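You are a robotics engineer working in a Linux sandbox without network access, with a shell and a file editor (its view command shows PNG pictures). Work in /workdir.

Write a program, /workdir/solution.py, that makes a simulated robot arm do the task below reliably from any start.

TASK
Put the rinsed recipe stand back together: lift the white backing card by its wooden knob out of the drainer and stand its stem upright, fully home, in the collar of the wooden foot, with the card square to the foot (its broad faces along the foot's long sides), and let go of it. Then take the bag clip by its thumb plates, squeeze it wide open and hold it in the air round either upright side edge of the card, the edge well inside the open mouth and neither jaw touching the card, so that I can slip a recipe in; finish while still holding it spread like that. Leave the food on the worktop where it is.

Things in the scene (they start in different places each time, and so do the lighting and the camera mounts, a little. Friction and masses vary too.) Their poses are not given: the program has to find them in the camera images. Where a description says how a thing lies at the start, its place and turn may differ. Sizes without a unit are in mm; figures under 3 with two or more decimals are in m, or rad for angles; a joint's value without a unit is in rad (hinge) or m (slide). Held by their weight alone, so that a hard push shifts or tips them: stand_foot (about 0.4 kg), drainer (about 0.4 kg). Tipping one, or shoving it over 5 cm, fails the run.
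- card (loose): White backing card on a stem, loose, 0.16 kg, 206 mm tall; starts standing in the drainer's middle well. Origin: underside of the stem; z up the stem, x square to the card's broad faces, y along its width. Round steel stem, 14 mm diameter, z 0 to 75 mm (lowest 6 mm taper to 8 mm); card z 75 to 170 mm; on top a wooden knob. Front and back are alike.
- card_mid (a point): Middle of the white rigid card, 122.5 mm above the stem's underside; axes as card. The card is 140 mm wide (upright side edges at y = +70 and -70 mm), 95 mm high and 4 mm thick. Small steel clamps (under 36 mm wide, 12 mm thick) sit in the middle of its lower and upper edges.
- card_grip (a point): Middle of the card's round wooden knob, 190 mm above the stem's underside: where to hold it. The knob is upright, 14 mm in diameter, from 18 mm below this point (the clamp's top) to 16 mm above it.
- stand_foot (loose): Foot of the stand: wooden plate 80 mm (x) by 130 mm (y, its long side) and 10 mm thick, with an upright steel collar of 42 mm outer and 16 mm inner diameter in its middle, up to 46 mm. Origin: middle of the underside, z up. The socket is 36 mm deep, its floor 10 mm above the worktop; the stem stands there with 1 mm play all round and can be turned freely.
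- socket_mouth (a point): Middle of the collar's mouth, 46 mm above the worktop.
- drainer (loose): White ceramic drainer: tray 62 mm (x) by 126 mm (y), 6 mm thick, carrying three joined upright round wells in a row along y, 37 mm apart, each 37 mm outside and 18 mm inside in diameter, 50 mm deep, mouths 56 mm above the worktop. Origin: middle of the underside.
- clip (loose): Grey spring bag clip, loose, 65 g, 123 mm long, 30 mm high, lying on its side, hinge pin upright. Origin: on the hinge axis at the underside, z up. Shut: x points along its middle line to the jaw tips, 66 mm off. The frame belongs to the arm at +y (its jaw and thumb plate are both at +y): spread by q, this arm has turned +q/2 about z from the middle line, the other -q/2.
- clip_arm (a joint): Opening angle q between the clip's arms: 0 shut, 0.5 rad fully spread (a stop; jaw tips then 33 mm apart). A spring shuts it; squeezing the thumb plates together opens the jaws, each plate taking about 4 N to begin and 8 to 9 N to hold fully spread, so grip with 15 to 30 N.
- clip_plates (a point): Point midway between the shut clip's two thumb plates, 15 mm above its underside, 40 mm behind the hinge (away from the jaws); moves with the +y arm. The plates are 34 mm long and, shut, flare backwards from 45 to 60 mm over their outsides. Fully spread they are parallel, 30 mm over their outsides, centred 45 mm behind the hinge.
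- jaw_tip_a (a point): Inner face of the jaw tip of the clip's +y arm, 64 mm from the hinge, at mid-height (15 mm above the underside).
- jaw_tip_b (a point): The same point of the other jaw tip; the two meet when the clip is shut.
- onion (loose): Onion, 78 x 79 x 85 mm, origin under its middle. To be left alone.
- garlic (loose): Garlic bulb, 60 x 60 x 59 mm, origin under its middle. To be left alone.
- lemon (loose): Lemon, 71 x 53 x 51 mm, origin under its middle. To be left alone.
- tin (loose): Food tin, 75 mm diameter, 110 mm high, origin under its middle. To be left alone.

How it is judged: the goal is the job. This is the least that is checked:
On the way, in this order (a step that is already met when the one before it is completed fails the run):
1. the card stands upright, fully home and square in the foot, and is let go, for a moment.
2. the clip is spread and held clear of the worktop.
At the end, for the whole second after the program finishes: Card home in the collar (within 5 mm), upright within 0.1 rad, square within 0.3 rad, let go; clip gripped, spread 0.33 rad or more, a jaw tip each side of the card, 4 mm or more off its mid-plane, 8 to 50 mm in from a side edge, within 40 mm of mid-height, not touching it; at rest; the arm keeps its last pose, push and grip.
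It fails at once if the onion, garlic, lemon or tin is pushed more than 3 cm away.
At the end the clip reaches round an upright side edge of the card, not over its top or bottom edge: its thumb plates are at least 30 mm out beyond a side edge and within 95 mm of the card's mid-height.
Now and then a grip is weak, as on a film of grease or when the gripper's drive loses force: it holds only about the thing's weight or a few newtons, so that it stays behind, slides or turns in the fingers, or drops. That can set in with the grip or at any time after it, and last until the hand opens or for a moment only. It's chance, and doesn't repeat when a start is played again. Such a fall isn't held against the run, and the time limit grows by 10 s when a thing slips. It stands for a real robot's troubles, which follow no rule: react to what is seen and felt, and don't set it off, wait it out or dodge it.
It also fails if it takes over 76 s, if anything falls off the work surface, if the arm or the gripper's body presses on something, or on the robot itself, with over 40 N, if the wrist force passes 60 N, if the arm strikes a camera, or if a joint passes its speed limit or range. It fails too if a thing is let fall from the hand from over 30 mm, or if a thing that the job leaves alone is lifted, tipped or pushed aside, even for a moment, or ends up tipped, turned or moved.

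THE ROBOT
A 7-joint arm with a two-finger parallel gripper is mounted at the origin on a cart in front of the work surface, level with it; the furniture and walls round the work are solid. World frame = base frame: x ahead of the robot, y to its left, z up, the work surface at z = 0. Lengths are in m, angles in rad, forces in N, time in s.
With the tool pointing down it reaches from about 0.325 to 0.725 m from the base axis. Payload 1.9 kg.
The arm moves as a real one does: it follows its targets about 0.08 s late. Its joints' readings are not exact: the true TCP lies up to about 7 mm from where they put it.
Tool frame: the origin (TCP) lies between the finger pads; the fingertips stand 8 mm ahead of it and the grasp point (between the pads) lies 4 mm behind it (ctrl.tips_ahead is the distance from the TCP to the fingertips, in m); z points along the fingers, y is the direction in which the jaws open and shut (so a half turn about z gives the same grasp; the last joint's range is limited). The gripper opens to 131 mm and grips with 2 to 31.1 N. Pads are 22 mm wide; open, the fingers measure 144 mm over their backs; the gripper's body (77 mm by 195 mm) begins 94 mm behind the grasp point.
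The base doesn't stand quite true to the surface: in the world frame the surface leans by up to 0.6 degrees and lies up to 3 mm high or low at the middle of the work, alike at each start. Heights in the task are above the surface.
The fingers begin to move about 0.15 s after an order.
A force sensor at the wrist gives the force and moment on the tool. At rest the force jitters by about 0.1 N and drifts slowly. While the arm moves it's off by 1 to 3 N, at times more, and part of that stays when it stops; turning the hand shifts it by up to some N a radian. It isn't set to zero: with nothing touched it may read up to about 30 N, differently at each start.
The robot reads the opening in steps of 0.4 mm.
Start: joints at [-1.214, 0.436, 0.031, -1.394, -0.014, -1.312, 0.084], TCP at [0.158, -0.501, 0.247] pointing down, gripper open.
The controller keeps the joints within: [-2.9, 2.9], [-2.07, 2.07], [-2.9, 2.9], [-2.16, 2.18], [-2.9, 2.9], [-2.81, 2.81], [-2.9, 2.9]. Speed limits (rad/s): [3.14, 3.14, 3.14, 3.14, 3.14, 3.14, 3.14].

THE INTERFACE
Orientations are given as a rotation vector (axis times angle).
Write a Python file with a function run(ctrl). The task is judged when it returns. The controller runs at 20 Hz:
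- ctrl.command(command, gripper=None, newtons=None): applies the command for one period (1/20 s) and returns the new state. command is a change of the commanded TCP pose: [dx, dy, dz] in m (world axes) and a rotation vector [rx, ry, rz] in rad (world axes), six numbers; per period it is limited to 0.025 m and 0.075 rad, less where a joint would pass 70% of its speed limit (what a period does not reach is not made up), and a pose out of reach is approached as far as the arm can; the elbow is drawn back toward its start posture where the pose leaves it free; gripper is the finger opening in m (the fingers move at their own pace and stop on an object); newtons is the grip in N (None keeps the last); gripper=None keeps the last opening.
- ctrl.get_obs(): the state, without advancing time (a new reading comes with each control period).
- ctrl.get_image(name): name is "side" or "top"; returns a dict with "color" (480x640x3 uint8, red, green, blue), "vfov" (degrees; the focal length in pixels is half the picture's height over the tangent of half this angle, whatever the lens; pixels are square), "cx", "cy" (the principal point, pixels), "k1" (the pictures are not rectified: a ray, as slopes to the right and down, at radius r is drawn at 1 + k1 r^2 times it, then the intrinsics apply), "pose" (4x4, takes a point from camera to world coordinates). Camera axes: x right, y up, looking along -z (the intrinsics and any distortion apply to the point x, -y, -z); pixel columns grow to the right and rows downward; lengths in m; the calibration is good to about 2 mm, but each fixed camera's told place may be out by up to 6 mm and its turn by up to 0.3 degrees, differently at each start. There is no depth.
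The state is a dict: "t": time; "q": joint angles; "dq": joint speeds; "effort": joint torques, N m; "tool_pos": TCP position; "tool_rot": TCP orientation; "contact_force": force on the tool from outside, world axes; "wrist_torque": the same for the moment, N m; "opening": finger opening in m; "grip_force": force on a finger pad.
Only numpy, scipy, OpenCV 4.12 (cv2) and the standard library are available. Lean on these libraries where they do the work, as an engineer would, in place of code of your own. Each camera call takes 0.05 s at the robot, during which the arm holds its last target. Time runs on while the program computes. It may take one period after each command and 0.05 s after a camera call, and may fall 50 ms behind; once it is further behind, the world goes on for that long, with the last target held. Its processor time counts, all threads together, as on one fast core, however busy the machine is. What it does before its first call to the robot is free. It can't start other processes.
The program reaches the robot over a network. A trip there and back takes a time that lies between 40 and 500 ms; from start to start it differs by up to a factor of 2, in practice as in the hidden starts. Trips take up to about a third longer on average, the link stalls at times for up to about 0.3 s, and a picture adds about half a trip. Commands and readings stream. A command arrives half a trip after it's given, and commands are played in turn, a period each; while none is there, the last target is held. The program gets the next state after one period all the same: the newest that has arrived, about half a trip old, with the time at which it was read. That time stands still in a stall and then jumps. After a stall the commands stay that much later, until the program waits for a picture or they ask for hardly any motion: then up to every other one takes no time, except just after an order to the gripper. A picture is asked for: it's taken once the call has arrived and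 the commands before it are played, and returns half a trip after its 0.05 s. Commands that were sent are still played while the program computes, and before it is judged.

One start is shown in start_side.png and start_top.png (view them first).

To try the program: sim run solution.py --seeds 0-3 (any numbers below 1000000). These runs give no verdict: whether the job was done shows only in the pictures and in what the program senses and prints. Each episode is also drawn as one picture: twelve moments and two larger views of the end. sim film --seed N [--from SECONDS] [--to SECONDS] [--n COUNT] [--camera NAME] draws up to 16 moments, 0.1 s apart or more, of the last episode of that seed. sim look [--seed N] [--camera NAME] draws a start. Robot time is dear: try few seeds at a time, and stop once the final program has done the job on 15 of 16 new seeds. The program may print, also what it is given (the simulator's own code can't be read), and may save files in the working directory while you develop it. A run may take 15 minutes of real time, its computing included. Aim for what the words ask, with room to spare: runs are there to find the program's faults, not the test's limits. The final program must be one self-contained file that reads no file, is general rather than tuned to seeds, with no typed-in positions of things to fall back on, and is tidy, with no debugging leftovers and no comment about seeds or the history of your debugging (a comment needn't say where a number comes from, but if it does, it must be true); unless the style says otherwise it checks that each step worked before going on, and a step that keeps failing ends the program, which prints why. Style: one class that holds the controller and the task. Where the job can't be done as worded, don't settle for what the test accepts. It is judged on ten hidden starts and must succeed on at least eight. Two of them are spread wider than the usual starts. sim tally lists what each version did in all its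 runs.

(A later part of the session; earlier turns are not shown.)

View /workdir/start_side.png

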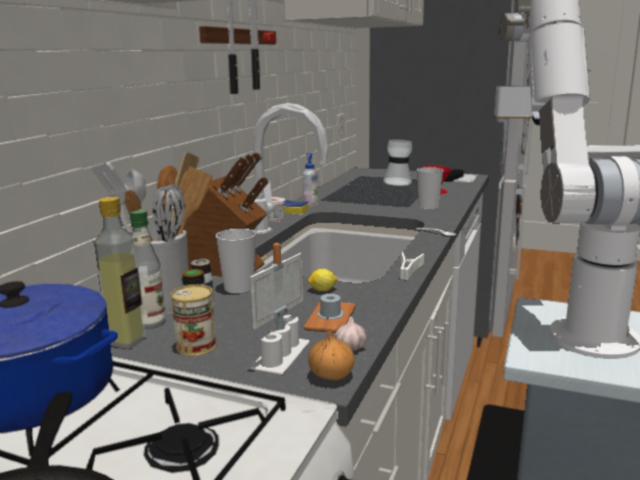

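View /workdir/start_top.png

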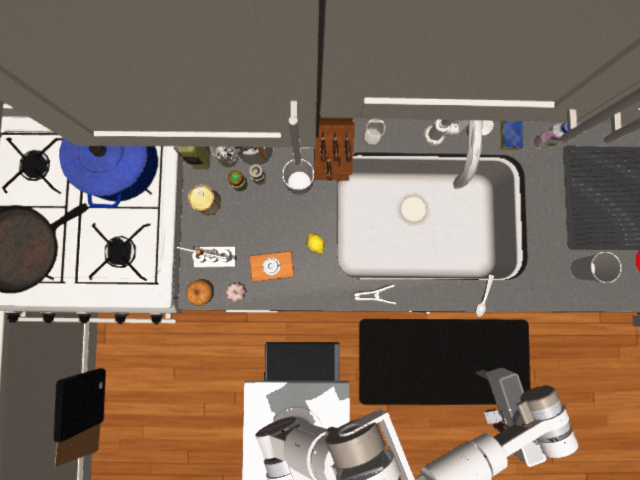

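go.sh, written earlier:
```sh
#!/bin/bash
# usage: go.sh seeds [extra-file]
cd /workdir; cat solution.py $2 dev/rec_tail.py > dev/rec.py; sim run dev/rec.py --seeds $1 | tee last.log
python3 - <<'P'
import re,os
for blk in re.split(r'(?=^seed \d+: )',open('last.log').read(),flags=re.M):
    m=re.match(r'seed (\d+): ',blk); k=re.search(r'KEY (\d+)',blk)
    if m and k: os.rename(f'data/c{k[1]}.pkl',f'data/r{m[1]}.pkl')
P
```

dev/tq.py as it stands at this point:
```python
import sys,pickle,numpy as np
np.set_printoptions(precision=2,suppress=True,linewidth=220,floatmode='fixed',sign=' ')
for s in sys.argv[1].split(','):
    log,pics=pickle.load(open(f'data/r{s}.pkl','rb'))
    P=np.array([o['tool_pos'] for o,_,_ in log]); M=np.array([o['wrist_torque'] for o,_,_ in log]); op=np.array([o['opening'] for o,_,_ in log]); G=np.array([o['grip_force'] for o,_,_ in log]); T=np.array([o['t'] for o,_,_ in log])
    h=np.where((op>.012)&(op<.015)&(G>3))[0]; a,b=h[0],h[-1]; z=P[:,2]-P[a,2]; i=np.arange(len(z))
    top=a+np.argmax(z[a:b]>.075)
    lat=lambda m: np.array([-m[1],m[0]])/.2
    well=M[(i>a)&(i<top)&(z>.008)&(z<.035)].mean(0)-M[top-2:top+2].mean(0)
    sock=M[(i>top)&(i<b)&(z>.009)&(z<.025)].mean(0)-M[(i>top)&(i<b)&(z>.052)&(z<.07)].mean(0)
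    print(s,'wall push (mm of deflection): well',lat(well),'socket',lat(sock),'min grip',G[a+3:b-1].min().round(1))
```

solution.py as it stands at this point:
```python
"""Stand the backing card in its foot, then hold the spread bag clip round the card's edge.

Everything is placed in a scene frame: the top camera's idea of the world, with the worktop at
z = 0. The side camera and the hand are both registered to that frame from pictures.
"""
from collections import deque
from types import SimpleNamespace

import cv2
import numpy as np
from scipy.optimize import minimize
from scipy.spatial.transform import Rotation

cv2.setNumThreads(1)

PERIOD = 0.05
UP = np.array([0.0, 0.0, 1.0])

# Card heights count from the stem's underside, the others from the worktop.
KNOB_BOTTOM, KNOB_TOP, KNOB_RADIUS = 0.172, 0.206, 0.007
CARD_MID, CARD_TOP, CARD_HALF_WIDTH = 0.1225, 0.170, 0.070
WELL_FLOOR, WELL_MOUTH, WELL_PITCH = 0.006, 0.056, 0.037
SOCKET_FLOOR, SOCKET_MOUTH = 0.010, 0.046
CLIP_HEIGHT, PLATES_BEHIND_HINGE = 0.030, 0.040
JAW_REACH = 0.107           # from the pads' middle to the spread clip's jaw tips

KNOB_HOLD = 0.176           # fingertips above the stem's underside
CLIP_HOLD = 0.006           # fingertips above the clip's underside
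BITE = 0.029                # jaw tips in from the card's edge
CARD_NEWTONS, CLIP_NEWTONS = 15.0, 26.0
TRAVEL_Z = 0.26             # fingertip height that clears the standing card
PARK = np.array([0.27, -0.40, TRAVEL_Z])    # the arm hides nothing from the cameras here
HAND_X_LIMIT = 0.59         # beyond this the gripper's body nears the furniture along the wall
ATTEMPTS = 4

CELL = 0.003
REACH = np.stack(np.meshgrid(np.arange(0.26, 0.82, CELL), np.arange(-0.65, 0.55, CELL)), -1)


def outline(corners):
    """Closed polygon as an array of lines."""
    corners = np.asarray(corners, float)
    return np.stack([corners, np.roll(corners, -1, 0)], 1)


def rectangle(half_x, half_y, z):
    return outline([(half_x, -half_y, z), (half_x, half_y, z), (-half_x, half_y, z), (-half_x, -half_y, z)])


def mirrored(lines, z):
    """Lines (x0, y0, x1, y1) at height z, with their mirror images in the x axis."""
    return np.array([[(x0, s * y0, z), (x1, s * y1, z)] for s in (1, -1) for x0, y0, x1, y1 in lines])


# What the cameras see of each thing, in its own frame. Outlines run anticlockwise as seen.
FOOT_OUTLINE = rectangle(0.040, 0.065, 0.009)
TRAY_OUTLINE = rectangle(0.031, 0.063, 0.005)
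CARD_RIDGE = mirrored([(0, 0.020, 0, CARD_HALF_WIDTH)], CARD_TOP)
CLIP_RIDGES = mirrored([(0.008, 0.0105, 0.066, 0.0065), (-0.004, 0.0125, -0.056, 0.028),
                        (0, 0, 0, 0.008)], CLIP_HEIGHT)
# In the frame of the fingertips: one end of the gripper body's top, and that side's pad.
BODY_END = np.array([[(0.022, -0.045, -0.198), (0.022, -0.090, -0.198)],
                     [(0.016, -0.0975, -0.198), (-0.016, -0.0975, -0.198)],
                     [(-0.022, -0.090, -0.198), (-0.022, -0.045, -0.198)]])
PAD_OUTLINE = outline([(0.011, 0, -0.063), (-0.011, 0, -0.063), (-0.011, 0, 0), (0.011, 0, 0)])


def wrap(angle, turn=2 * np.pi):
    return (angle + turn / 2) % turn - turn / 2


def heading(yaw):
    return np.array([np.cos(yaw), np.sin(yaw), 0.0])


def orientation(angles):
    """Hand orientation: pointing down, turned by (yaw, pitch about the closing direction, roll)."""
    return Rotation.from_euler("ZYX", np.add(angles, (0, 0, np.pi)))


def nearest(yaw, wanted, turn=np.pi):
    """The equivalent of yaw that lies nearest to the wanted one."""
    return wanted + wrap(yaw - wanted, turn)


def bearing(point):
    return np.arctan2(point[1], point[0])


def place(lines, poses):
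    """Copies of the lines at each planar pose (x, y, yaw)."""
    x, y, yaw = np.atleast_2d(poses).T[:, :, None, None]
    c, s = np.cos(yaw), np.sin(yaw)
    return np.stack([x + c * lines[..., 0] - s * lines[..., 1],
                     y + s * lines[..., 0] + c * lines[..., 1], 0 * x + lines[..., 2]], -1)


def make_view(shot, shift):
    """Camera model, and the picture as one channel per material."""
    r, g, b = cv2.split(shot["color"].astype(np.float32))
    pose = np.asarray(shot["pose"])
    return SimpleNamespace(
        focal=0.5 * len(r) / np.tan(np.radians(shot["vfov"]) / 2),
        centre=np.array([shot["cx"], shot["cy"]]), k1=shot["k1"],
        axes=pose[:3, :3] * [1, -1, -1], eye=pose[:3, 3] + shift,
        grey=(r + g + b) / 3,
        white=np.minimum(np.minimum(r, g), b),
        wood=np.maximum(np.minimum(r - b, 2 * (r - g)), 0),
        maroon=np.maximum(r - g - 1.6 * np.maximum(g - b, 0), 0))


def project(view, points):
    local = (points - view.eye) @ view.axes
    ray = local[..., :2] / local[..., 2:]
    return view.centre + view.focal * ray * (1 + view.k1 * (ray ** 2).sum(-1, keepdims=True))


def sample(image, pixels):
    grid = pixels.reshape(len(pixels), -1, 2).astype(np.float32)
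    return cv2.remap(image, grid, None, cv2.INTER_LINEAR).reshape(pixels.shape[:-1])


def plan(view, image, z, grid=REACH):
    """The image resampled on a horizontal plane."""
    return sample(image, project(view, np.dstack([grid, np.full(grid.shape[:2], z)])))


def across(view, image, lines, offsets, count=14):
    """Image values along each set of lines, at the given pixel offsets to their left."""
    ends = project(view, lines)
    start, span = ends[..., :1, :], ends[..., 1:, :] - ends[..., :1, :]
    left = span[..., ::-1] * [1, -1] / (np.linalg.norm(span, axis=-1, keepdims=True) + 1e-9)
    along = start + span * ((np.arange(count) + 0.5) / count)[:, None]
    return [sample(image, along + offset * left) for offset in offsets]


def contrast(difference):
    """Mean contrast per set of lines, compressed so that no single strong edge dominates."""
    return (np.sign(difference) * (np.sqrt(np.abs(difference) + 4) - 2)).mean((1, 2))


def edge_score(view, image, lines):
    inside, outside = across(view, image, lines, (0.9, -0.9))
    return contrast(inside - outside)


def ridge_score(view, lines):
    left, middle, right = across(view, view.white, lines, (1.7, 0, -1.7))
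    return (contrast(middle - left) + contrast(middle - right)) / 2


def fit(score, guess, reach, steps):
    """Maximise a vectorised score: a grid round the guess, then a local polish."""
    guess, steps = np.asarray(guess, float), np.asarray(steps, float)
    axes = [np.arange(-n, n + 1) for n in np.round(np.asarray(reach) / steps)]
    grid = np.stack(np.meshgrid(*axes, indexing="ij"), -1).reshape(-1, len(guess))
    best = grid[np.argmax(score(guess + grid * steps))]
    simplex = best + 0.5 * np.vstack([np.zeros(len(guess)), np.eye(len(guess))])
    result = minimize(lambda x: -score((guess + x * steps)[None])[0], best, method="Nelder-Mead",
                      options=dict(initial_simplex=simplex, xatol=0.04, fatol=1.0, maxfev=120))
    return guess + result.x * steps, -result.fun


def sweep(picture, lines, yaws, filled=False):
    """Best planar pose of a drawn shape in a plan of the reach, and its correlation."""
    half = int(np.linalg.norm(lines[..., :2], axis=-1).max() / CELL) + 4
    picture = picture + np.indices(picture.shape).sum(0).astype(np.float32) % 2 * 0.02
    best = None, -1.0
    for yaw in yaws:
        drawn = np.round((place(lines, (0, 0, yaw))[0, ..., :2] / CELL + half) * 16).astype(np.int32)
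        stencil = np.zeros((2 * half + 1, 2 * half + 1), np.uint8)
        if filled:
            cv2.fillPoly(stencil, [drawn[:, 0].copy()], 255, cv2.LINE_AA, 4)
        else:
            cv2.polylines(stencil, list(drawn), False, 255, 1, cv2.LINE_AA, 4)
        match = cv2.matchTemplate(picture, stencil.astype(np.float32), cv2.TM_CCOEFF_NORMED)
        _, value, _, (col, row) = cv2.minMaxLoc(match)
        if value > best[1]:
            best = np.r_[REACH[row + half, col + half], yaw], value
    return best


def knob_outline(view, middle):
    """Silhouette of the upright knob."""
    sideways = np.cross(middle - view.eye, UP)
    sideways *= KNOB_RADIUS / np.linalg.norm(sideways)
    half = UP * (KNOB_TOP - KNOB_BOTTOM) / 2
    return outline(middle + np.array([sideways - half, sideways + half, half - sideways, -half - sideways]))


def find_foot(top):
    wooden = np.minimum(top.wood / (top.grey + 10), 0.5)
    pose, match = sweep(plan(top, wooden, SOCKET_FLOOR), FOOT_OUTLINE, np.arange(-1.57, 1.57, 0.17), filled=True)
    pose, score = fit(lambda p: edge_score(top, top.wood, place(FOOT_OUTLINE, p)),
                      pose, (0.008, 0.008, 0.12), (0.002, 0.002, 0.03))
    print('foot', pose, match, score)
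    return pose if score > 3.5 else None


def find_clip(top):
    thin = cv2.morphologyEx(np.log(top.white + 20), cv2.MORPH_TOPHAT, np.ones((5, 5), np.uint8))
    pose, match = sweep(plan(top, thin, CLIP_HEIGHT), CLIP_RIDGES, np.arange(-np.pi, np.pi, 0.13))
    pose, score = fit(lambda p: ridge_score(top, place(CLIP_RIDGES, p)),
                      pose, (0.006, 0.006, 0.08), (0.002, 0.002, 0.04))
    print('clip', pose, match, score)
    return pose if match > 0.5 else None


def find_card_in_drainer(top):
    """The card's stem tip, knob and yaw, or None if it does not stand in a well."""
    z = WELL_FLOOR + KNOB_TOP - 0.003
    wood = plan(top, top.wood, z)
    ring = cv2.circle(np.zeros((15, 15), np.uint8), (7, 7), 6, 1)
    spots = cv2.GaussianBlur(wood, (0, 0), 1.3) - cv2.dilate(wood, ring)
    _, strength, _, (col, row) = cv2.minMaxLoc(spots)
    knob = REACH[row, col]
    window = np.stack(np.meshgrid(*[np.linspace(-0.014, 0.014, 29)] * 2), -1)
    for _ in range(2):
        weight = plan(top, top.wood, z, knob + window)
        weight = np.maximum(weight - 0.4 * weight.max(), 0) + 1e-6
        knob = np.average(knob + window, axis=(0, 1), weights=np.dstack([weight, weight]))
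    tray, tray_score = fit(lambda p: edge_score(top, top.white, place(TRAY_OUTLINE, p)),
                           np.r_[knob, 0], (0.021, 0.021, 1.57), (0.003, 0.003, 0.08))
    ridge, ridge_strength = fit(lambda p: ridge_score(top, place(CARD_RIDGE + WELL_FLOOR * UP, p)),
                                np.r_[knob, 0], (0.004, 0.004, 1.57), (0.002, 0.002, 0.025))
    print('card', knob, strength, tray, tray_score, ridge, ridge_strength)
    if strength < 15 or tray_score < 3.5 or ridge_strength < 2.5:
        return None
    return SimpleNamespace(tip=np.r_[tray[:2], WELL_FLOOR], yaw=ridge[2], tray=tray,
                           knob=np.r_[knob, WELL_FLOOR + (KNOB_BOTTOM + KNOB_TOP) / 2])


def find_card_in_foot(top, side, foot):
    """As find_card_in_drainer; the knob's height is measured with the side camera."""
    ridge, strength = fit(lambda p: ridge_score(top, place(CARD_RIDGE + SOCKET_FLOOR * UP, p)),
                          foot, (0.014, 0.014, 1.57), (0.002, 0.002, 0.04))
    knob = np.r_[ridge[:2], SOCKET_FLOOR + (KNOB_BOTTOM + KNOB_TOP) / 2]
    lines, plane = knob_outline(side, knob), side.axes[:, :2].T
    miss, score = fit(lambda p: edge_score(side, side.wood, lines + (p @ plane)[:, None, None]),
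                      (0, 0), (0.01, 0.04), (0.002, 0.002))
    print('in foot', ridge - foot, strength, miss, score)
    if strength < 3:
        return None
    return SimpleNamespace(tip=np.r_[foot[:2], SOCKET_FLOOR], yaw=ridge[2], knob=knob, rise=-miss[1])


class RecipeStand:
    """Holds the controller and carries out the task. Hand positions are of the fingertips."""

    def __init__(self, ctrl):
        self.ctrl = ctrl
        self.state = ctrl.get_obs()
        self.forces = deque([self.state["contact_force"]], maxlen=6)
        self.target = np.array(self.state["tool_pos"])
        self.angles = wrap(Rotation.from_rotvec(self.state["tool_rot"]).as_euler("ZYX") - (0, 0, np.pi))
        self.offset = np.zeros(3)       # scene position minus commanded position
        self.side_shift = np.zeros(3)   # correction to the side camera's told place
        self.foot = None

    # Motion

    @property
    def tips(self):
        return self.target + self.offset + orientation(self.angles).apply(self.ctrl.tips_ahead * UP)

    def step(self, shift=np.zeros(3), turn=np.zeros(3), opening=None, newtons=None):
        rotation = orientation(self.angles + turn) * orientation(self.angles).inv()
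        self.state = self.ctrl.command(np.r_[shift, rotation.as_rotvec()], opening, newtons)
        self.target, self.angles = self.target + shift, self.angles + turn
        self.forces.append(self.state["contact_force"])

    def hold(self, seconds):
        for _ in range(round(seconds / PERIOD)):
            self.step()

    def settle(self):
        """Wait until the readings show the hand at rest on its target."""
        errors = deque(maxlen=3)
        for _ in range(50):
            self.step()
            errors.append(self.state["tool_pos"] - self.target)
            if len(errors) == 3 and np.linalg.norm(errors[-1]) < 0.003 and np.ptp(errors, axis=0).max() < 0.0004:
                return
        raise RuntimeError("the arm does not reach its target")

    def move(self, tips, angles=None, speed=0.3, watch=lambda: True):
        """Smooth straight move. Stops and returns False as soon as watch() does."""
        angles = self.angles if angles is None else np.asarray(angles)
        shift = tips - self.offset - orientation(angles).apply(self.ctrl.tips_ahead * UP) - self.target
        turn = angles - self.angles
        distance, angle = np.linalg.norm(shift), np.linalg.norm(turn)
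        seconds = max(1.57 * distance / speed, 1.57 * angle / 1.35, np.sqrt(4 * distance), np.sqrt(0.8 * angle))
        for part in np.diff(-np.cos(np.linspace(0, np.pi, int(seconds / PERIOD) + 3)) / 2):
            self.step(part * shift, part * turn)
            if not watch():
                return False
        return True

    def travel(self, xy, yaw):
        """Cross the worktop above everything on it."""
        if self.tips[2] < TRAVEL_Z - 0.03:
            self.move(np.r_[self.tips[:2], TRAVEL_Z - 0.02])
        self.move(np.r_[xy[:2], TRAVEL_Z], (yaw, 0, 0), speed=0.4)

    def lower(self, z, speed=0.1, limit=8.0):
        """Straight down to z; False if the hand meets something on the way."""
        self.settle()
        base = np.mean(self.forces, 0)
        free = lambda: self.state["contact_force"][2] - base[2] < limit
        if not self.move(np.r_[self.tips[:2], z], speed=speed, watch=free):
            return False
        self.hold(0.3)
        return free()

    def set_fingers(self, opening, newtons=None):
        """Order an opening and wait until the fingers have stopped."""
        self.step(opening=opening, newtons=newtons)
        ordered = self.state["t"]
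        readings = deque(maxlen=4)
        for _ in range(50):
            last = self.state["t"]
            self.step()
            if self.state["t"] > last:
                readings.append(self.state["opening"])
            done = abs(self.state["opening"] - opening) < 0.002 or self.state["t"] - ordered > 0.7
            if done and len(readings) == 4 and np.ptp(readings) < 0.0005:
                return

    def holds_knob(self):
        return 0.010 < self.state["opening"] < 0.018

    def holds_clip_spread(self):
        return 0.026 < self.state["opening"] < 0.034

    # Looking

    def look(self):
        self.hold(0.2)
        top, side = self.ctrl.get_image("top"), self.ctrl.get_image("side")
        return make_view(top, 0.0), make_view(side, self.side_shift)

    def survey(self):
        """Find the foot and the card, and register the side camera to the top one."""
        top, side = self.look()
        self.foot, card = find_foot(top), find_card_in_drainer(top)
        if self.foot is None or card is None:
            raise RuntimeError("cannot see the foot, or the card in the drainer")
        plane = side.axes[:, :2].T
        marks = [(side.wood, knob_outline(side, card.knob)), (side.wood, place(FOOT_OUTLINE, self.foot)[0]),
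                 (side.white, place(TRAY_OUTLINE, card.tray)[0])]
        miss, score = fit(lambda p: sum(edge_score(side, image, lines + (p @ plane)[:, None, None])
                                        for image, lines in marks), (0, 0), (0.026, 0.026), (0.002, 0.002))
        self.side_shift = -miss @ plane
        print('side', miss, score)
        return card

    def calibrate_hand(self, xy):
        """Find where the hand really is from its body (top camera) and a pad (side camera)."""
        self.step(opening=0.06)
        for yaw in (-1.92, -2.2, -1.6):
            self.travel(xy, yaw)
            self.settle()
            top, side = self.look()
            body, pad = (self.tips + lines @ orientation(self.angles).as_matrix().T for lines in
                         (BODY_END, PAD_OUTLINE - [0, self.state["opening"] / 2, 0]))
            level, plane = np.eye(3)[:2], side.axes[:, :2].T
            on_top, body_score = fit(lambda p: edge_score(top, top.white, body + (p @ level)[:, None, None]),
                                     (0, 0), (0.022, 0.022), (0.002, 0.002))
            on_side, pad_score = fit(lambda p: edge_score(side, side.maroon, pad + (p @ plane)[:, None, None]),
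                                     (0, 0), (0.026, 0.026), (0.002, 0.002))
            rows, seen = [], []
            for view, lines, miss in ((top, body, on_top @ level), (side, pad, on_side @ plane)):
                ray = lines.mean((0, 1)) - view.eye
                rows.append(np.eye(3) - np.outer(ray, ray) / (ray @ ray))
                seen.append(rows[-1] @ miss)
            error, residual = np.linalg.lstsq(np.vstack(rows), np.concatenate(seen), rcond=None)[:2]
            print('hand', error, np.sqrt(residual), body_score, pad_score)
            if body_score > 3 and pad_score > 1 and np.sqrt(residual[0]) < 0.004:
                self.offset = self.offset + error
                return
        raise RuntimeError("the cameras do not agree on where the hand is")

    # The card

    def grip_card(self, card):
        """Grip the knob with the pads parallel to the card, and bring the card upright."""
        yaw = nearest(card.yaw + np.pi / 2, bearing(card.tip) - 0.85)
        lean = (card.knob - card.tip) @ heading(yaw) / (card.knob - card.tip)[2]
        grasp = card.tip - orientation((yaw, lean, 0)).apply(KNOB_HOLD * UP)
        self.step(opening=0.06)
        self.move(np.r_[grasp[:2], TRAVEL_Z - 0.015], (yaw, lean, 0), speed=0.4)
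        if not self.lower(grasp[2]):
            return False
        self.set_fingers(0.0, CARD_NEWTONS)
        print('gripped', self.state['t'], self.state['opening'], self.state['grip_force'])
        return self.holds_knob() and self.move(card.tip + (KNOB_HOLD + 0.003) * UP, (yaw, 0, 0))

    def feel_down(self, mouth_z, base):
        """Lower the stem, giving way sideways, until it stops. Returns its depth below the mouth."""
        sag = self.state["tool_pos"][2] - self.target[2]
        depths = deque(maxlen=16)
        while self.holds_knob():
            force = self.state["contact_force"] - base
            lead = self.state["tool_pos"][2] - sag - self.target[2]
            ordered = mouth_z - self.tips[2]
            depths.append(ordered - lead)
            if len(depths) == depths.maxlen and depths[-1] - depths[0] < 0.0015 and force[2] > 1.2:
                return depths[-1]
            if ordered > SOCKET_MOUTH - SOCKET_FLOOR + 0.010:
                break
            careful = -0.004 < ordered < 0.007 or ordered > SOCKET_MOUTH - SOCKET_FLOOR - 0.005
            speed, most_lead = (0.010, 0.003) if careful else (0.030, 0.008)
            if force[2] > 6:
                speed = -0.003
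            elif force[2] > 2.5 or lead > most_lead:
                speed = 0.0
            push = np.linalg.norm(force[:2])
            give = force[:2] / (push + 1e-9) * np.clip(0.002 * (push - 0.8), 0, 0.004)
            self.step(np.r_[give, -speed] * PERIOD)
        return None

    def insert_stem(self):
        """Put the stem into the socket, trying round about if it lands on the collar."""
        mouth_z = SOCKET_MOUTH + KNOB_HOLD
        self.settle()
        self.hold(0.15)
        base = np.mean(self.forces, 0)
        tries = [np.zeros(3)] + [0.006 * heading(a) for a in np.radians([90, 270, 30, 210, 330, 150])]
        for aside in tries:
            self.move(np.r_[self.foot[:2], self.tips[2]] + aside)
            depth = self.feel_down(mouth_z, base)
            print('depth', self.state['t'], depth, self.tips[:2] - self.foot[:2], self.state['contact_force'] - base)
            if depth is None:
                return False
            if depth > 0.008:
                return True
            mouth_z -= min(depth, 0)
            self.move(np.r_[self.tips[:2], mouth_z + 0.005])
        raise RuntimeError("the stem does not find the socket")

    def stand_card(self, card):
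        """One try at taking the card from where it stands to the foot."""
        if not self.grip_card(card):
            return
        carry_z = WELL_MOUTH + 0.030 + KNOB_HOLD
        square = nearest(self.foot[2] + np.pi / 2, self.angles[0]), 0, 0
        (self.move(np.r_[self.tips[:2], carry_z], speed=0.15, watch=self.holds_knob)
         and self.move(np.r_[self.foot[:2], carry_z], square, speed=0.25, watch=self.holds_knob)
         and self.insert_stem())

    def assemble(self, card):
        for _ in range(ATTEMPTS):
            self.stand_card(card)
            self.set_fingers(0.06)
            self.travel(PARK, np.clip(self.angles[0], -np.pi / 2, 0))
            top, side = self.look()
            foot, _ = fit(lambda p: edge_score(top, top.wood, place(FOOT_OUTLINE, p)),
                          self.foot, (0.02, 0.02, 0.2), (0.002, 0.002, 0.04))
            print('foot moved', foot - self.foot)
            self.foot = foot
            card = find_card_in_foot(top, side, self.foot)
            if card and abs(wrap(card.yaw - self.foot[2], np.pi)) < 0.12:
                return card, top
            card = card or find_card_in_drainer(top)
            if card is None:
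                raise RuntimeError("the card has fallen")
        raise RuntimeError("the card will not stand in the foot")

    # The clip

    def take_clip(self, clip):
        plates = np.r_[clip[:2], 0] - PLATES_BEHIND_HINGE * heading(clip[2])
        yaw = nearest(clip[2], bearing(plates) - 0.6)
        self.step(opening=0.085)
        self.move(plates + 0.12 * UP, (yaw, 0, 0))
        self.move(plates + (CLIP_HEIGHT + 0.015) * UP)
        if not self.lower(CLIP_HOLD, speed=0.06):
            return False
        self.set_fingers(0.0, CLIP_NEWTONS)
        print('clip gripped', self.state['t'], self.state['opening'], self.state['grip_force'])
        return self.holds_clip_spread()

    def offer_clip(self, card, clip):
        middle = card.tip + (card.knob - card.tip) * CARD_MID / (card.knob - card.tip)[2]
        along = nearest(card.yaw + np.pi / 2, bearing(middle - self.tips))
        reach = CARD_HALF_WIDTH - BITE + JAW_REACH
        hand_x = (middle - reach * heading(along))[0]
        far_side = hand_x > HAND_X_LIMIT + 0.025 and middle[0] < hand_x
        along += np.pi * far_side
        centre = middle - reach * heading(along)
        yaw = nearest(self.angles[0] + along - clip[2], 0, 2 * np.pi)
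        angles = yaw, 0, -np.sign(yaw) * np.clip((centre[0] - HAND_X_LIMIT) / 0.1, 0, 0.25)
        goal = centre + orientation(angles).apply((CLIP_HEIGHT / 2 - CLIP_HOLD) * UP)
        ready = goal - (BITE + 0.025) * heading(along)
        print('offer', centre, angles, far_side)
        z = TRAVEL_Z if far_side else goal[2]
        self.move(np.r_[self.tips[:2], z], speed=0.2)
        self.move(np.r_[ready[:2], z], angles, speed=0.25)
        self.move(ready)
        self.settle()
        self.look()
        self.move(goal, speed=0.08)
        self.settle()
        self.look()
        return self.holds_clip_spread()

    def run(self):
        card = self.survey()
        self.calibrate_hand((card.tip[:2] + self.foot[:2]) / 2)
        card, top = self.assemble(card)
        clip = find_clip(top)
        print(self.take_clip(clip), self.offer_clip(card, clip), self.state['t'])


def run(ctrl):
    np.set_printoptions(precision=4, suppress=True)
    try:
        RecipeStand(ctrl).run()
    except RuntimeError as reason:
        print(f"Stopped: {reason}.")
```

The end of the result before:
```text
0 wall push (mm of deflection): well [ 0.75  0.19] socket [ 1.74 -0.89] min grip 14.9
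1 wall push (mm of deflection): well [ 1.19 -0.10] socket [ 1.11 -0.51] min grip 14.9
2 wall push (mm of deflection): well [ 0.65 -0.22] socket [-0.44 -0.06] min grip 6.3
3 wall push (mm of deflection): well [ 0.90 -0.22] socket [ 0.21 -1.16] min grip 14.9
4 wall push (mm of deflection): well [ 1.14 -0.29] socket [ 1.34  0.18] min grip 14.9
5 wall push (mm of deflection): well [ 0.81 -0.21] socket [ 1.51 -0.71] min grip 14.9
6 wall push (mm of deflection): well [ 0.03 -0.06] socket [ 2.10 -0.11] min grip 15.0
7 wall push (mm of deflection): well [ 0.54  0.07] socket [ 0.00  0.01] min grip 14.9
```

```bash
cd /workdir; cat > dev/v7.py <<'E'
import sys,pickle,cv2,io,contextlib; sys.path.insert(0,'.')
from solution import *
import solution
np.set_printoptions(precision=1,suppress=True)
offs={0:[.0043,.0024,-.004],1:[-.0036,.0084,-.007],3:[.0003,-.0017,-.0033],5:[-.0004,.0019,-.0055],7:[-.0001,.0031,-.0049]}
SP=mirrored([(0.052,0.0135,0.107,0.0225)],0)*[-1,1,1]+[0,0,-.024]
T=[]
for s,idx in ((1,-1),(1,-2),(3,-1),(3,-2),(5,-2),(0,-2)):
    log,pics=pickle.load(open(f'data/r{s}.pkl','rb'))
    _,sh,o=[p for p in pics if p[0]=='top'][idx]; v=make_view(sh,0)
    R=Rotation.from_rotvec(o['tool_rot']).as_matrix(); tips=o['tool_pos']+[.00113,.0004,-.0002]+offs[s]+R[:,2]*.008
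    c=tips+R@[-.09,0,-.024]
    a,b=np.meshgrid(np.arange(-.08,.08,.00025),np.arange(-.05,.05,.00025))
    im=cv2.remap(sh['color'][...,::-1],project(v,c+a[...,None]*-R[:,0]+b[...,None]*R[:,1]).astype(np.float32),None,cv2.INTER_CUBIC).copy()
    for x in np.arange(-.08,.08,.01):
        for y in np.arange(-.05,.05,.01): cv2.circle(im,(int((x+.08)*4000),int((y+.05)*4000)),3 if abs(y)<1e-5 else 1,(255,0,0),-1)
    cv2.putText(im,str(s),(5,20),0,.7,(0,0,255),2);T.append(im)
cv2.imwrite('z1.png',np.vstack([np.hstack(T[i:i+2]) for i in (0,2,4)]))
E
python3 dev/v7.py
```

View /workdir/z1.png

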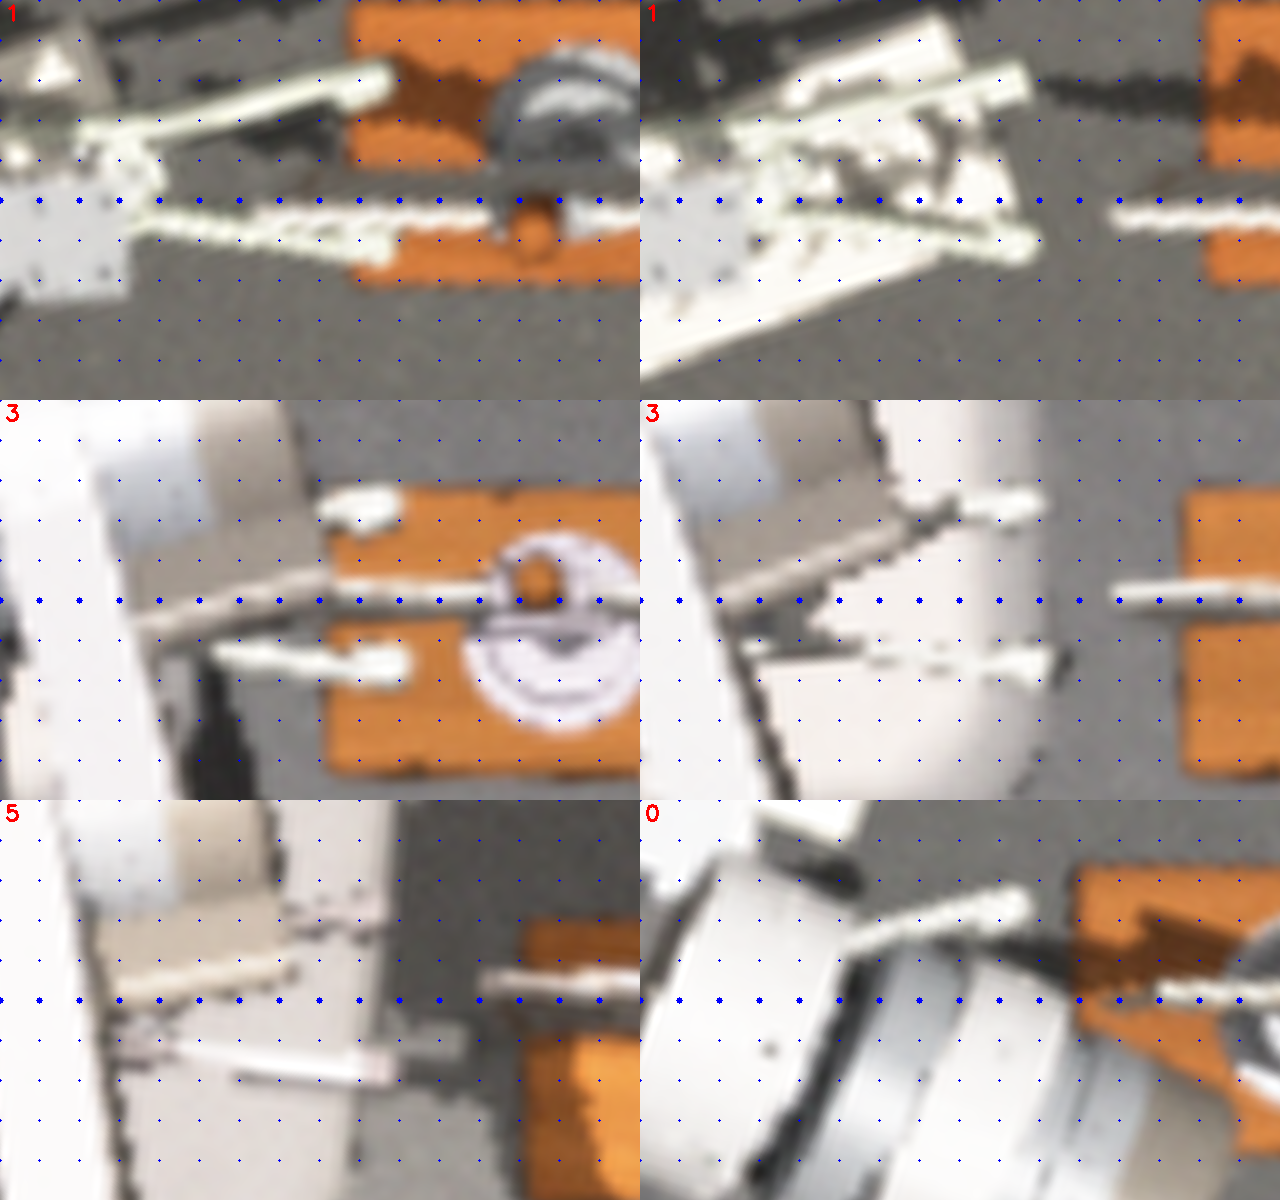

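```bash
cd /workdir; python3 - <<'E'
s=open('solution.py').read()
def rep(a,b):
    global s
    assert s.count(a)==1,(s.count(a),a)
    s=s.replace(a,b)
rep('''JAW_REACH = 0.107 ''','''JAW_REACH = 0.108 ''')
rep('''ATTEMPTS = 4''','''SIGHTING_BIAS = 0.0025      # the fingers' middle lies this far along tool y from where it is sighted
STEM_LEVER = 0.42           # wrist moment per newton of sideways force on the held stem
ATTEMPTS = 4''')
rep('''# In the frame of the fingertips''','''# The spread clip's jaws, from the middle of the thumb plates: top faces, lower edges and ends.
JAW_RIDGES = mirrored([(0.050, 0.0122, JAW_REACH, 0.0226)], CLIP_HEIGHT / 2)
JAW_EDGES = np.concatenate([mirrored([(0.050, 0.0122, JAW_REACH, 0.0226)], -CLIP_HEIGHT / 2),
                            [[(JAW_REACH, y, -0.012), (JAW_REACH, y, 0.012)] for y in (-0.025, -0.016, 0.016, 0.025)]])
# In the frame of the fingertips''')
rep('''class RecipeStand:''','''def held_clip_score(view, before, middle, rotations):
    """How well jaws with each orientation about the plates' middle explain what is new in the view."""
    ridges, edges = (middle + np.einsum("kij,sej->ksei", rotations.as_matrix(), lines)
                     for lines in (JAW_RIDGES, JAW_EDGES))
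    change = view.grey - before.grey
    crest, step = [], []
    for image in (view.grey, change):
        left, centre, right = across(view, image, ridges, (1.7, 0, -1.7))
        crest.append(np.maximum(centre - (left + right) / 2, 0))
        step.append(np.abs(np.subtract(*across(view, image, edges, (1, -1)))))
    step = np.minimum(*step)
    return contrast(np.minimum(*crest)), contrast(step[:, :2]), contrast(step[:, 2:])


class RecipeStand:''')
rep('''        self.forces = deque([self.state["contact_force"]], maxlen=6)
''','''        self.loads = deque(maxlen=6)    # latest wrist readings: force, then moment
''')
rep('''self.forces.append(self.state["contact_force"])''','''self.loads.append(np.r_[self.state["contact_force"], self.state["wrist_torque"]])''')
rep('''        base = np.mean(self.forces, 0)
        free =''','''        base = np.mean(self.loads, 0)
        free =''')
rep('''                self.offset = self.offset + error
''','''                self.offset = self.offset + error + orientation(self.angles).apply([0, SIGHTING_BIAS, 0])
''')
rep('''    def holds_clip_spread(self):
        return 0.026 < self.state["opening"] < 0.034
''','''    def holds_knob_firmly(self):
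        return self.holds_knob() and self.state["grip_force"] > 0.7 * CARD_NEWTONS

    def holds_clip_spread(self):
        return 0.026 < self.state["opening"] < 0.034 and self.state["grip_force"] > 0.6 * CLIP_NEWTONS
''')
a=s.index("        return self.holds_knob() and self.move(card.tip"); b=s.index("    def assemble")
s=s[:a]+'''        return self.holds_knob_firmly() and self.move(card.tip + (KNOB_HOLD + 0.003) * UP, (yaw, 0, 0))

    def knob_has_slid(self):
        """True if wood shows below the fingertips, where the clamp and the card should be."""
        side = self.look("side")
        below = self.tips - np.outer(np.linspace(0.010, 0.013, 4), UP)
        pixels = project(side, below[None])
        print('slid', sample(side.wood, pixels).mean(), sample(side.grey, pixels).mean())
        return sample(side.wood, pixels).mean() > 0.3 * sample(side.grey, pixels).mean()

    def lift_card(self, card, z):
        """Lift the card to z, checking the grip while its stem is still in the hole."""
        foothold = card.tip[2] + KNOB_HOLD
        if (self.move(np.r_[self.tips[:2], foothold + 0.022], watch=self.holds_knob_firmly)
                and not self.knob_has_slid() and self.holds_knob_firmly()):
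            return self.move(np.r_[self.tips[:2], z], speed=0.2, watch=self.holds_knob)
        print("The knob is slipping: setting the card back.")
        self.lower(foothold, speed=0.025, limit=3.0)
        return False

    def feel_down(self, mouth_z, base):
        """Lower the stem, giving way sideways, until it stops. Returns its depth below the mouth."""
        socket = SOCKET_MOUTH - SOCKET_FLOOR
        depths = deque(maxlen=14)
        while self.holds_knob():
            load = self.loads[-1] - base
            ordered = mouth_z - self.tips[2]
            lead = self.state["tool_pos"][2] - self.target[2]
            depths.append(ordered - lead)
            if len(depths) == depths.maxlen and depths[-1] - depths[0] < 0.0015 and load[2] > 1.2:
                return depths[-1]
            if ordered > socket + 0.010:
                break
            careful = -0.004 < ordered < 0.007 or ordered > socket - 0.005
            speed, most_lead = (0.010, 0.003) if careful else (0.030, 0.009)
            if load[2] > 6:
                speed = -0.003
            elif load[2] > 2.5 or lead > most_lead:
                speed = 0.0
            sideways = np.array([-load[4], load[3]]) / STEM_LEVER * (ordered > -0.004)
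            push = np.linalg.norm(sideways)
            give = sideways / (push + 1e-9) * np.clip(0.004 * (push - 0.1), 0, 0.003)
            self.step(np.r_[give, -speed] * PERIOD)
        return None

    def insert_stem(self):
        """Put the stem into the socket, trying round about if it lands on the collar."""
        mouth_z = SOCKET_MOUTH + KNOB_HOLD
        self.settle()
        self.hold(0.15)
        base = np.mean(self.loads, 0)
        tries = [(0, 0), (0.006, 0), (0.006, 180), (0.006, 60), (0.006, 240), (0.006, 120), (0.006, 300),
                 (0.012, 0), (0.012, 180)]
        for distance, degrees in tries:
            aside = distance * heading(self.angles[0] + np.radians(degrees))
            self.move(np.r_[self.foot[:2], self.tips[2]] + aside)
            depth = self.feel_down(mouth_z, base)
            print('depth', self.state['t'], depth, self.tips[:2] - self.foot[:2], self.loads[-1] - base)
            if depth is None or depth > 0.008:
                return
            mouth_z -= min(depth, 0)
            self.move(np.r_[self.tips[:2], mouth_z + 0.005])
        raise RuntimeError("the stem does not find the socket")

    def stand_card(self, card):
        """One try at taking the card from where it stands to the foot."""
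        carry_z = WELL_MOUTH + 0.025 + KNOB_HOLD
        if self.grip_card(card) and self.lift_card(card, carry_z):
            square = nearest(self.foot[2] + np.pi / 2, self.angles[0]), 0, 0
            if self.move(np.r_[self.foot[:2], carry_z], square, speed=0.25, watch=self.holds_knob):
                self.insert_stem()

'''+s[b:]
a=s.index("    def assemble"); b=s.index("def run(ctrl)")
s=s[:a]+'''    def park_and_look(self):
        """Get out of the cameras' way and find the foot again. Returns both views."""
        self.travel(PARK, np.clip(self.angles[0], -np.pi / 2, 0))
        views = self.look("top", "side")
        foot, _ = fit(lambda p: edge_score(views[0], views[0].wood, place(FOOT_OUTLINE, p)),
                      self.foot, (0.02, 0.02, 0.2), (0.002, 0.002, 0.04))
        print('foot moved', foot - self.foot)
        self.foot = foot
        return views

    def is_home(self, card):
        return card is not None and abs(card.rise) < 0.006 and abs(wrap(card.yaw - self.foot[2], np.pi)) < 0.12

    def assemble(self, card):
        """Stand the card in the foot. Returns it as it stands, and the views that show it so."""
        for _ in range(ATTEMPTS):
            self.stand_card(card)
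            self.set_fingers(0.06)
            top, side = self.park_and_look()
            card = find_card_in_foot(top, side, self.foot)
            if self.is_home(card):
                return card, (top, side)
            print("The card is not home and square yet.")
            card = card or find_card_in_drainer(top)
            if card is None:
                raise RuntimeError("the card has fallen over")
        raise RuntimeError("the card will not stand in the foot")

    # The clip

    def grip_clip(self, clip):
        """Squeeze the thumb plates. Returns the clip's orientation in the hand, or None."""
        plates = np.r_[clip[:2], 0] - PLATES_BEHIND_HINGE * heading(clip[2])
        yaw = nearest(clip[2], bearing(plates) - 0.6)
        self.step(opening=0.085)
        self.move(plates + 0.12 * UP, (yaw, 0, 0))
        self.move(plates + (CLIP_HEIGHT + 0.015) * UP)
        if not self.lower(CLIP_HOLD, speed=0.06):
            return None
        self.set_fingers(0.0, CLIP_NEWTONS)
        print('clip gripped', self.state['t'], self.state['opening'], self.state['grip_force'])
        if not self.holds_clip_spread():
            return None
        return orientation(self.angles).inv() * Rotation.from_euler("z", clip[2])

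    def sight_clip(self, in_hand, before, cameras):
        """How far the held clip is skewed, and how far its jaws droop, in radians."""
        hand = orientation(self.angles)
        middle = self.tips - hand.apply((CLIP_HEIGHT / 2 - CLIP_HOLD) * UP)
        views = self.look("top", "side")

        def score(p):
            rotations = hand * in_hand * Rotation.from_euler("ZY", p)
            return sum(sum(held_clip_score(view, empty, middle, rotations)) for view, empty in zip(views, before))
        found, strength = fit(score, (0, 0.7), (0.12, 0.87), (0.015, 0.025))
        print('held', found, strength)
        return found

    def offer_clip(self, card, in_hand):
        """Bring the open jaws round the card's nearer edge, or the other if the hand has no room."""
        middle = card.tip + (card.knob - card.tip) * CARD_MID / (card.knob - card.tip)[2]
        reach = CARD_HALF_WIDTH - BITE + JAW_REACH
        along = nearest(card.yaw + np.pi / 2, bearing(middle - self.tips))
        other_edge = (middle - reach * heading(along))[0] > max(HAND_X_LIMIT + 0.025, middle[0])
        along += np.pi * other_edge
        plates = middle - reach * heading(along)
        jaws = bearing((orientation(self.angles) * in_hand).apply([1, 0, 0]))
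        yaw = wrap(self.angles[0] + along - jaws)
        angles = yaw, 0, -np.sign(yaw) * np.clip((plates[0] - HAND_X_LIMIT) / 0.1, 0, 0.25)
        goal = plates + orientation(angles).apply((CLIP_HEIGHT / 2 - CLIP_HOLD) * UP)
        ready = goal - (BITE + 0.025) * heading(along)
        print('offer', plates, angles, other_edge)
        z = TRAVEL_Z if other_edge else goal[2]
        route = [np.r_[self.tips[:2], z], np.r_[ready[:2], z], ready]
        return all(self.move(*leg, watch=self.holds_clip_spread) for leg in (
            (route[0], None, 0.25), (route[1], angles, 0.25), (route[2], None, 0.25), (goal, None, 0.08)))

    def hold_clip(self, card, views):
        clip = find_clip(views[0])
        in_hand = self.grip_clip(clip)
        self.move(np.r_[self.tips[:2], SOCKET_FLOOR + CARD_MID - 0.009], speed=0.2)
        skew, droop = self.sight_clip(in_hand, views, None)
        print(self.offer_clip(card, in_hand * Rotation.from_euler('z', skew)))
        self.sight_clip(in_hand, views, None)
        print(self.state['t'])

    def run(self):
        card = self.survey()
        self.calibrate_hand((card.tip[:2] + self.foot[:2]) / 2)
        self.hold_clip(*self.assemble(card))


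'''+s[b:]
rep('''    def look(self):
        self.hold(0.2)
        top, side = self.ctrl.get_image("top"), self.ctrl.get_image("side")
        return make_view(top, 0.0), make_view(side, self.side_shift)
''','''    def look(self, *cameras):
        self.hold(0.2)
        shots = [self.ctrl.get_image(name) for name in cameras]
        self.step()
        return [make_view(shot, self.side_shift * (name == "side")) for name, shot in zip(cameras, shots)]
''')
s=s.replace("top, side = self.look()",'top, side = self.look("top", "side")').replace('side = self.look("side")','side, = self.look("side")')
open('solution.py','w').write(s)
E
dev/go.sh 8-13
```

```text
seed 8: ran (33.12 s, 0.12 s of it while the program computed)
  peaks (forces smoothed over 0.04 s; joint_speed as a share of its limit): {'wrist_N': 8.25, 'joint_speed': 0.44}
  printed:
    foot [0.5468 0.2412 0.1726] 0.7652329802513123 8.831631660461426
    card [0.5383 0.0724] 72.57067108154297 [0.5369 0.073  0.0621] 7.357789039611816 [ 0.5389  0.0725 -0.2434] 6.306859016418457
    side [ 0.0031 -0.0072] 12.54269027709961
    hand [-0.0001  0.0003 -0.005 ] [0.0001] 8.454322814941406 1.8062717914581299
    gripped 8.2417 0.013396 14.97247530753566
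    slid 0.0 104.28368
    depth 16.425 0.030700287018111477 [0.0024 0.0003] [-1.0724 -0.2882  9.5204 -0.0286  0.2644  0.0069]
    foot moved [0. 0. 0.]
    in foot [ 0.0008  0.0015 -0.0075] 8.25597858428955 [-0.0001 -0.0008] 3.6354470252990723
    clip [ 0.4185 -0.148   1.3374] 0.6809440851211548 6.180681228637695
    clip gripped 26.2667 0.02955 25.44751077890396
    held [-0.03   -0.0125] 23.08525848388672
    offer [0.5718 0.0952 0.1325] (np.float64(-1.3756652999279582), 0, np.float64(0.0)) False
    True
    held [-0.0151 -0.0795] 13.476706504821777
    31.7333
    KEY 133082
seed 9: ran (31.62 s, 0.16 s of it while the program computed)
  peaks (forces smoothed over 0.04 s; joint_speed as a share of its limit): {'wrist_N': 7.81, 'joint_speed': 0.42}
  printed:
    foot [0.5598 0.0084 0.1634] 0.8170134425163269 8.855475425720215
    card [0.5571 0.2043] 83.38746643066406 [0.5552 0.2039 0.2014] 6.8967204093933105 [ 0.5574  0.205  -0.2877] 5.385097980499268
    side [0.0031 0.0092] 12.637739181518555
    hand [ 0.008   0.0049 -0.0056] [0.0013] 9.40415096282959 1.9775736331939697
    gripped 7.9917 0.013396 14.981310000476071
    slid 0.0 97.72803
    depth 16.1083 0.03643136750367684 [ 0.0007 -0.0006] [ 0.0406  0.3267  9.3314 -0.0165  0.2495 -0.0062]
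    foot moved [-0.0001  0.      0.0001]
    in foot [ 0.0021  0.0013 -0.0083] 8.395885467529297 [-0.0013 -0.0008] 3.92394757270813
    clip [ 0.4321 -0.1231  1.4302] 0.7629764676094055 6.900779724121094
    clip gripped 25.3417 0.02955 25.518788695335388
    held [-0.0205 -0.0245] 18.473072052001953
    offer [ 0.5841 -0.1379  0.1325] (np.float64(-1.3950146549831757), 0, np.float64(0.0)) False
    True
    held [-0.0148 -0.138 ] 20.872356414794922
    30.2167
    KEY 908971
seed 10: ran (33.79 s, 0.17 s of it while the program computed)
  peaks (forces smoothed over 0.04 s; joint_speed as a share of its limit): {'wrist_N': 7.13, 'joint_speed': 0.47}
  printed:
    foot [ 0.5904  0.2422 -0.2141] 0.7961351871490479 7.951557159423828
    card [0.586 0.049] 66.80059051513672 [0.5842 0.0499 0.3042] 6.844803333282471 [0.5862 0.0493 0.4085] 6.554664134979248
    side [-0.0024  0.0039] 10.826566696166992
    hand [ 0.0005  0.0034 -0.0037] [0.0007] 8.775586128234863 1.904183268547058
    gripped 8.75 0.013396 14.98425393604606
    slid 0.8017578 110.15715
    depth 17.275 0.03553038696197769 [0.0008 0.0006] [-1.0525  0.3876  9.0766  0.0447  0.219   0.0066]
    foot moved [ 0.0001 -0.      0.0022]
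    in foot [ 0.0006 -0.0036 -0.0056] 6.1059370040893555 [-0.0017 -0.0014] 2.8841707706451416
    clip [ 0.4191 -0.1411  1.3945] 0.8354080319404602 6.602859973907471
    clip gripped 27.0583 0.02955 25.494730174541473
    held [-0.029  -0.0118] 16.16213035583496
    offer [0.5587 0.0944 0.1325] (np.float64(-1.7592113615744698), 0, np.float64(0.0)) False
    True
    held [-0.1847  1.0057] 10.808212280273438
    32.4
    KEY 974654
seed 11: ran (32.61 s, 0.13 s of it while the program computed)
  peaks (forces smoothed over 0.04 s; joint_speed as a share of its limit): {'wrist_N': 5.9, 'joint_speed': 0.42}
  printed:
    foot [ 0.5799  0.2678 -0.2846] 0.7977294325828552 7.86190128326416
    card [0.5829 0.0116] 73.05390167236328 [ 0.5813  0.0118 -0.3858] 7.542645454406738 [ 0.5835  0.0107 -0.2082] 6.0780134201049805
    side [-0.0166 -0.0047] 11.224651336669922
    hand [-0.0081  0.001  -0.004 ] [0.0009] 10.114011764526367 2.0394129753112793
    gripped 7.9333 0.013396 14.990692257833311
    slid 0.0 108.6412
    depth 15.9917 0.03534435715960693 [0.001  0.0003] [-0.3512  0.0053  8.1837  0.0245  0.1646  0.0047]
    foot moved [0. 0. 0.]
    in foot [ 0.0018 -0.001  -0.0083] 6.651957035064697 [ 0.0011 -0.0016] 4.161782264709473
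    clip [ 0.4095 -0.2737  1.5757] 0.7343706488609314 7.496979713439941
    clip gripped 25.2167 0.029155999999999998 25.98923295736313
    held [-0.0263 -0.0148] 33.238773345947266
    offer [0.5381 0.1245 0.1325] (np.float64(-1.8375012364942949), 0, np.float64(0.0)) False
    True
    held [ 0.0655 -0.0402] 10.993350982666016
    31.25
    KEY 003403
seed 12: ran (34.22 s, 0.1 s of it while the program computed)
  peaks (forces smoothed over 0.04 s; joint_speed as a share of its limit): {'wrist_N': 7.03, 'joint_speed': 0.49}
  printed:
    foot [ 0.6052  0.043  -0.1944] 0.8539949059486389 8.579059600830078
    card [0.5296 0.2319] 76.18791198730469 [ 0.5283  0.2333 -0.226 ] 7.103701114654541 [ 0.5276  0.2305 -0.6235] 5.7645111083984375
    side [-0.0007 -0.0035] 7.291938304901123
    hand [ 0.0006  0.0058 -0.0056] [0.0014] 9.416285514831543 2.1582906246185303
    gripped 10.5333 0.013396 14.996054614791792
    slid 0.0 93.7277
    depth 18.6667 0.036643493454146636 [-0.0005  0.0001] [-0.4716 -0.1951  8.2249  0.0625  0.2188  0.0071]
    foot moved [ 0.0001  0.     -0.0007]
    in foot [-0.0001 -0.0015  0.0085] 7.969536781311035 [-0.0041  0.0018] 3.52636981010437
    clip [ 0.416  -0.2184  1.6203] 0.7247457504272461 6.636960029602051
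    clip gripped 27.9167 0.02955 25.78714281320572
    held [-0.0254 -0.0667] 24.196250915527344
    offer [ 0.5776 -0.1044  0.1325] (np.float64(-1.7319099008915584), 0, np.float64(0.0)) False
    True
    held [-0.0971  0.0713] 10.472529411315918
    32.8333
    KEY 946015
seed 13: ran (36.72 s, 0.11 s of it while the program computed)
  peaks (forces smoothed over 0.04 s; joint_speed as a share of its limit): {'wrist_N': 8.66, 'joint_speed': 0.49}
  printed:
    foot [ 0.4885  0.0629 -0.1454] 0.8006784319877625 7.889401435852051
    card [0.582  0.2302] 74.50623321533203 [ 0.5813  0.2314 -0.2815] 7.244228839874268 [ 0.5813  0.2298 -0.7064] 6.318307876586914
    side [ 0.0075 -0.0023] 12.255010604858398
    hand [ 0.0037  0.0051 -0.0051] [0.0014] 8.58653736114502 2.433811664581299
    gripped 10.525 0.013396 14.999622702598572
    slid 0.0 104.78304
    depth 16.2417 -0.00561541252676187 [-0.0004  0.0001] [-0.4463 -0.0137  8.105   0.0909  0.1589  0.0031]
    depth 20.85 0.03498653219393921 [0.0003 0.0056] [-0.6565 -0.2636 10.2766  0.0458  0.2816  0.0129]
    foot moved [ 0.      0.0002 -0.002 ]
    in foot [0.008  0.0005 0.0024] 8.002558708190918 [-0.0021 -0.0016] 4.233786582946777
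    clip [ 0.4125 -0.2157  1.5121] 0.7680862545967102 6.728092670440674
    clip gripped 30.6083 0.029155999999999998 25.922349393367767
    held [-0.0257 -0.0066] 26.05716323852539
    offer [ 0.4722 -0.084   0.1325] (np.float64(-1.6899850362293245), 0, np.float64(0.0)) False
    True
    held [ 0.0554 -0.1168] 8.875373840332031
    35.3167
    KEY 917264
seed 8 drawn, picture: /workdir/pics/film_28_8.png
seed 9 drawn, picture: /workdir/pics/film_28_9.png
seed 10 drawn, picture: /workdir/pics/film_28_10.png
seed 11 drawn, picture: /workdir/pics/film_28_11.png
seed 12 drawn, picture: /workdir/pics/film_28_12.png
seed 13 drawn, picture: /workdir/pics/film_28_13.png
6 run
```

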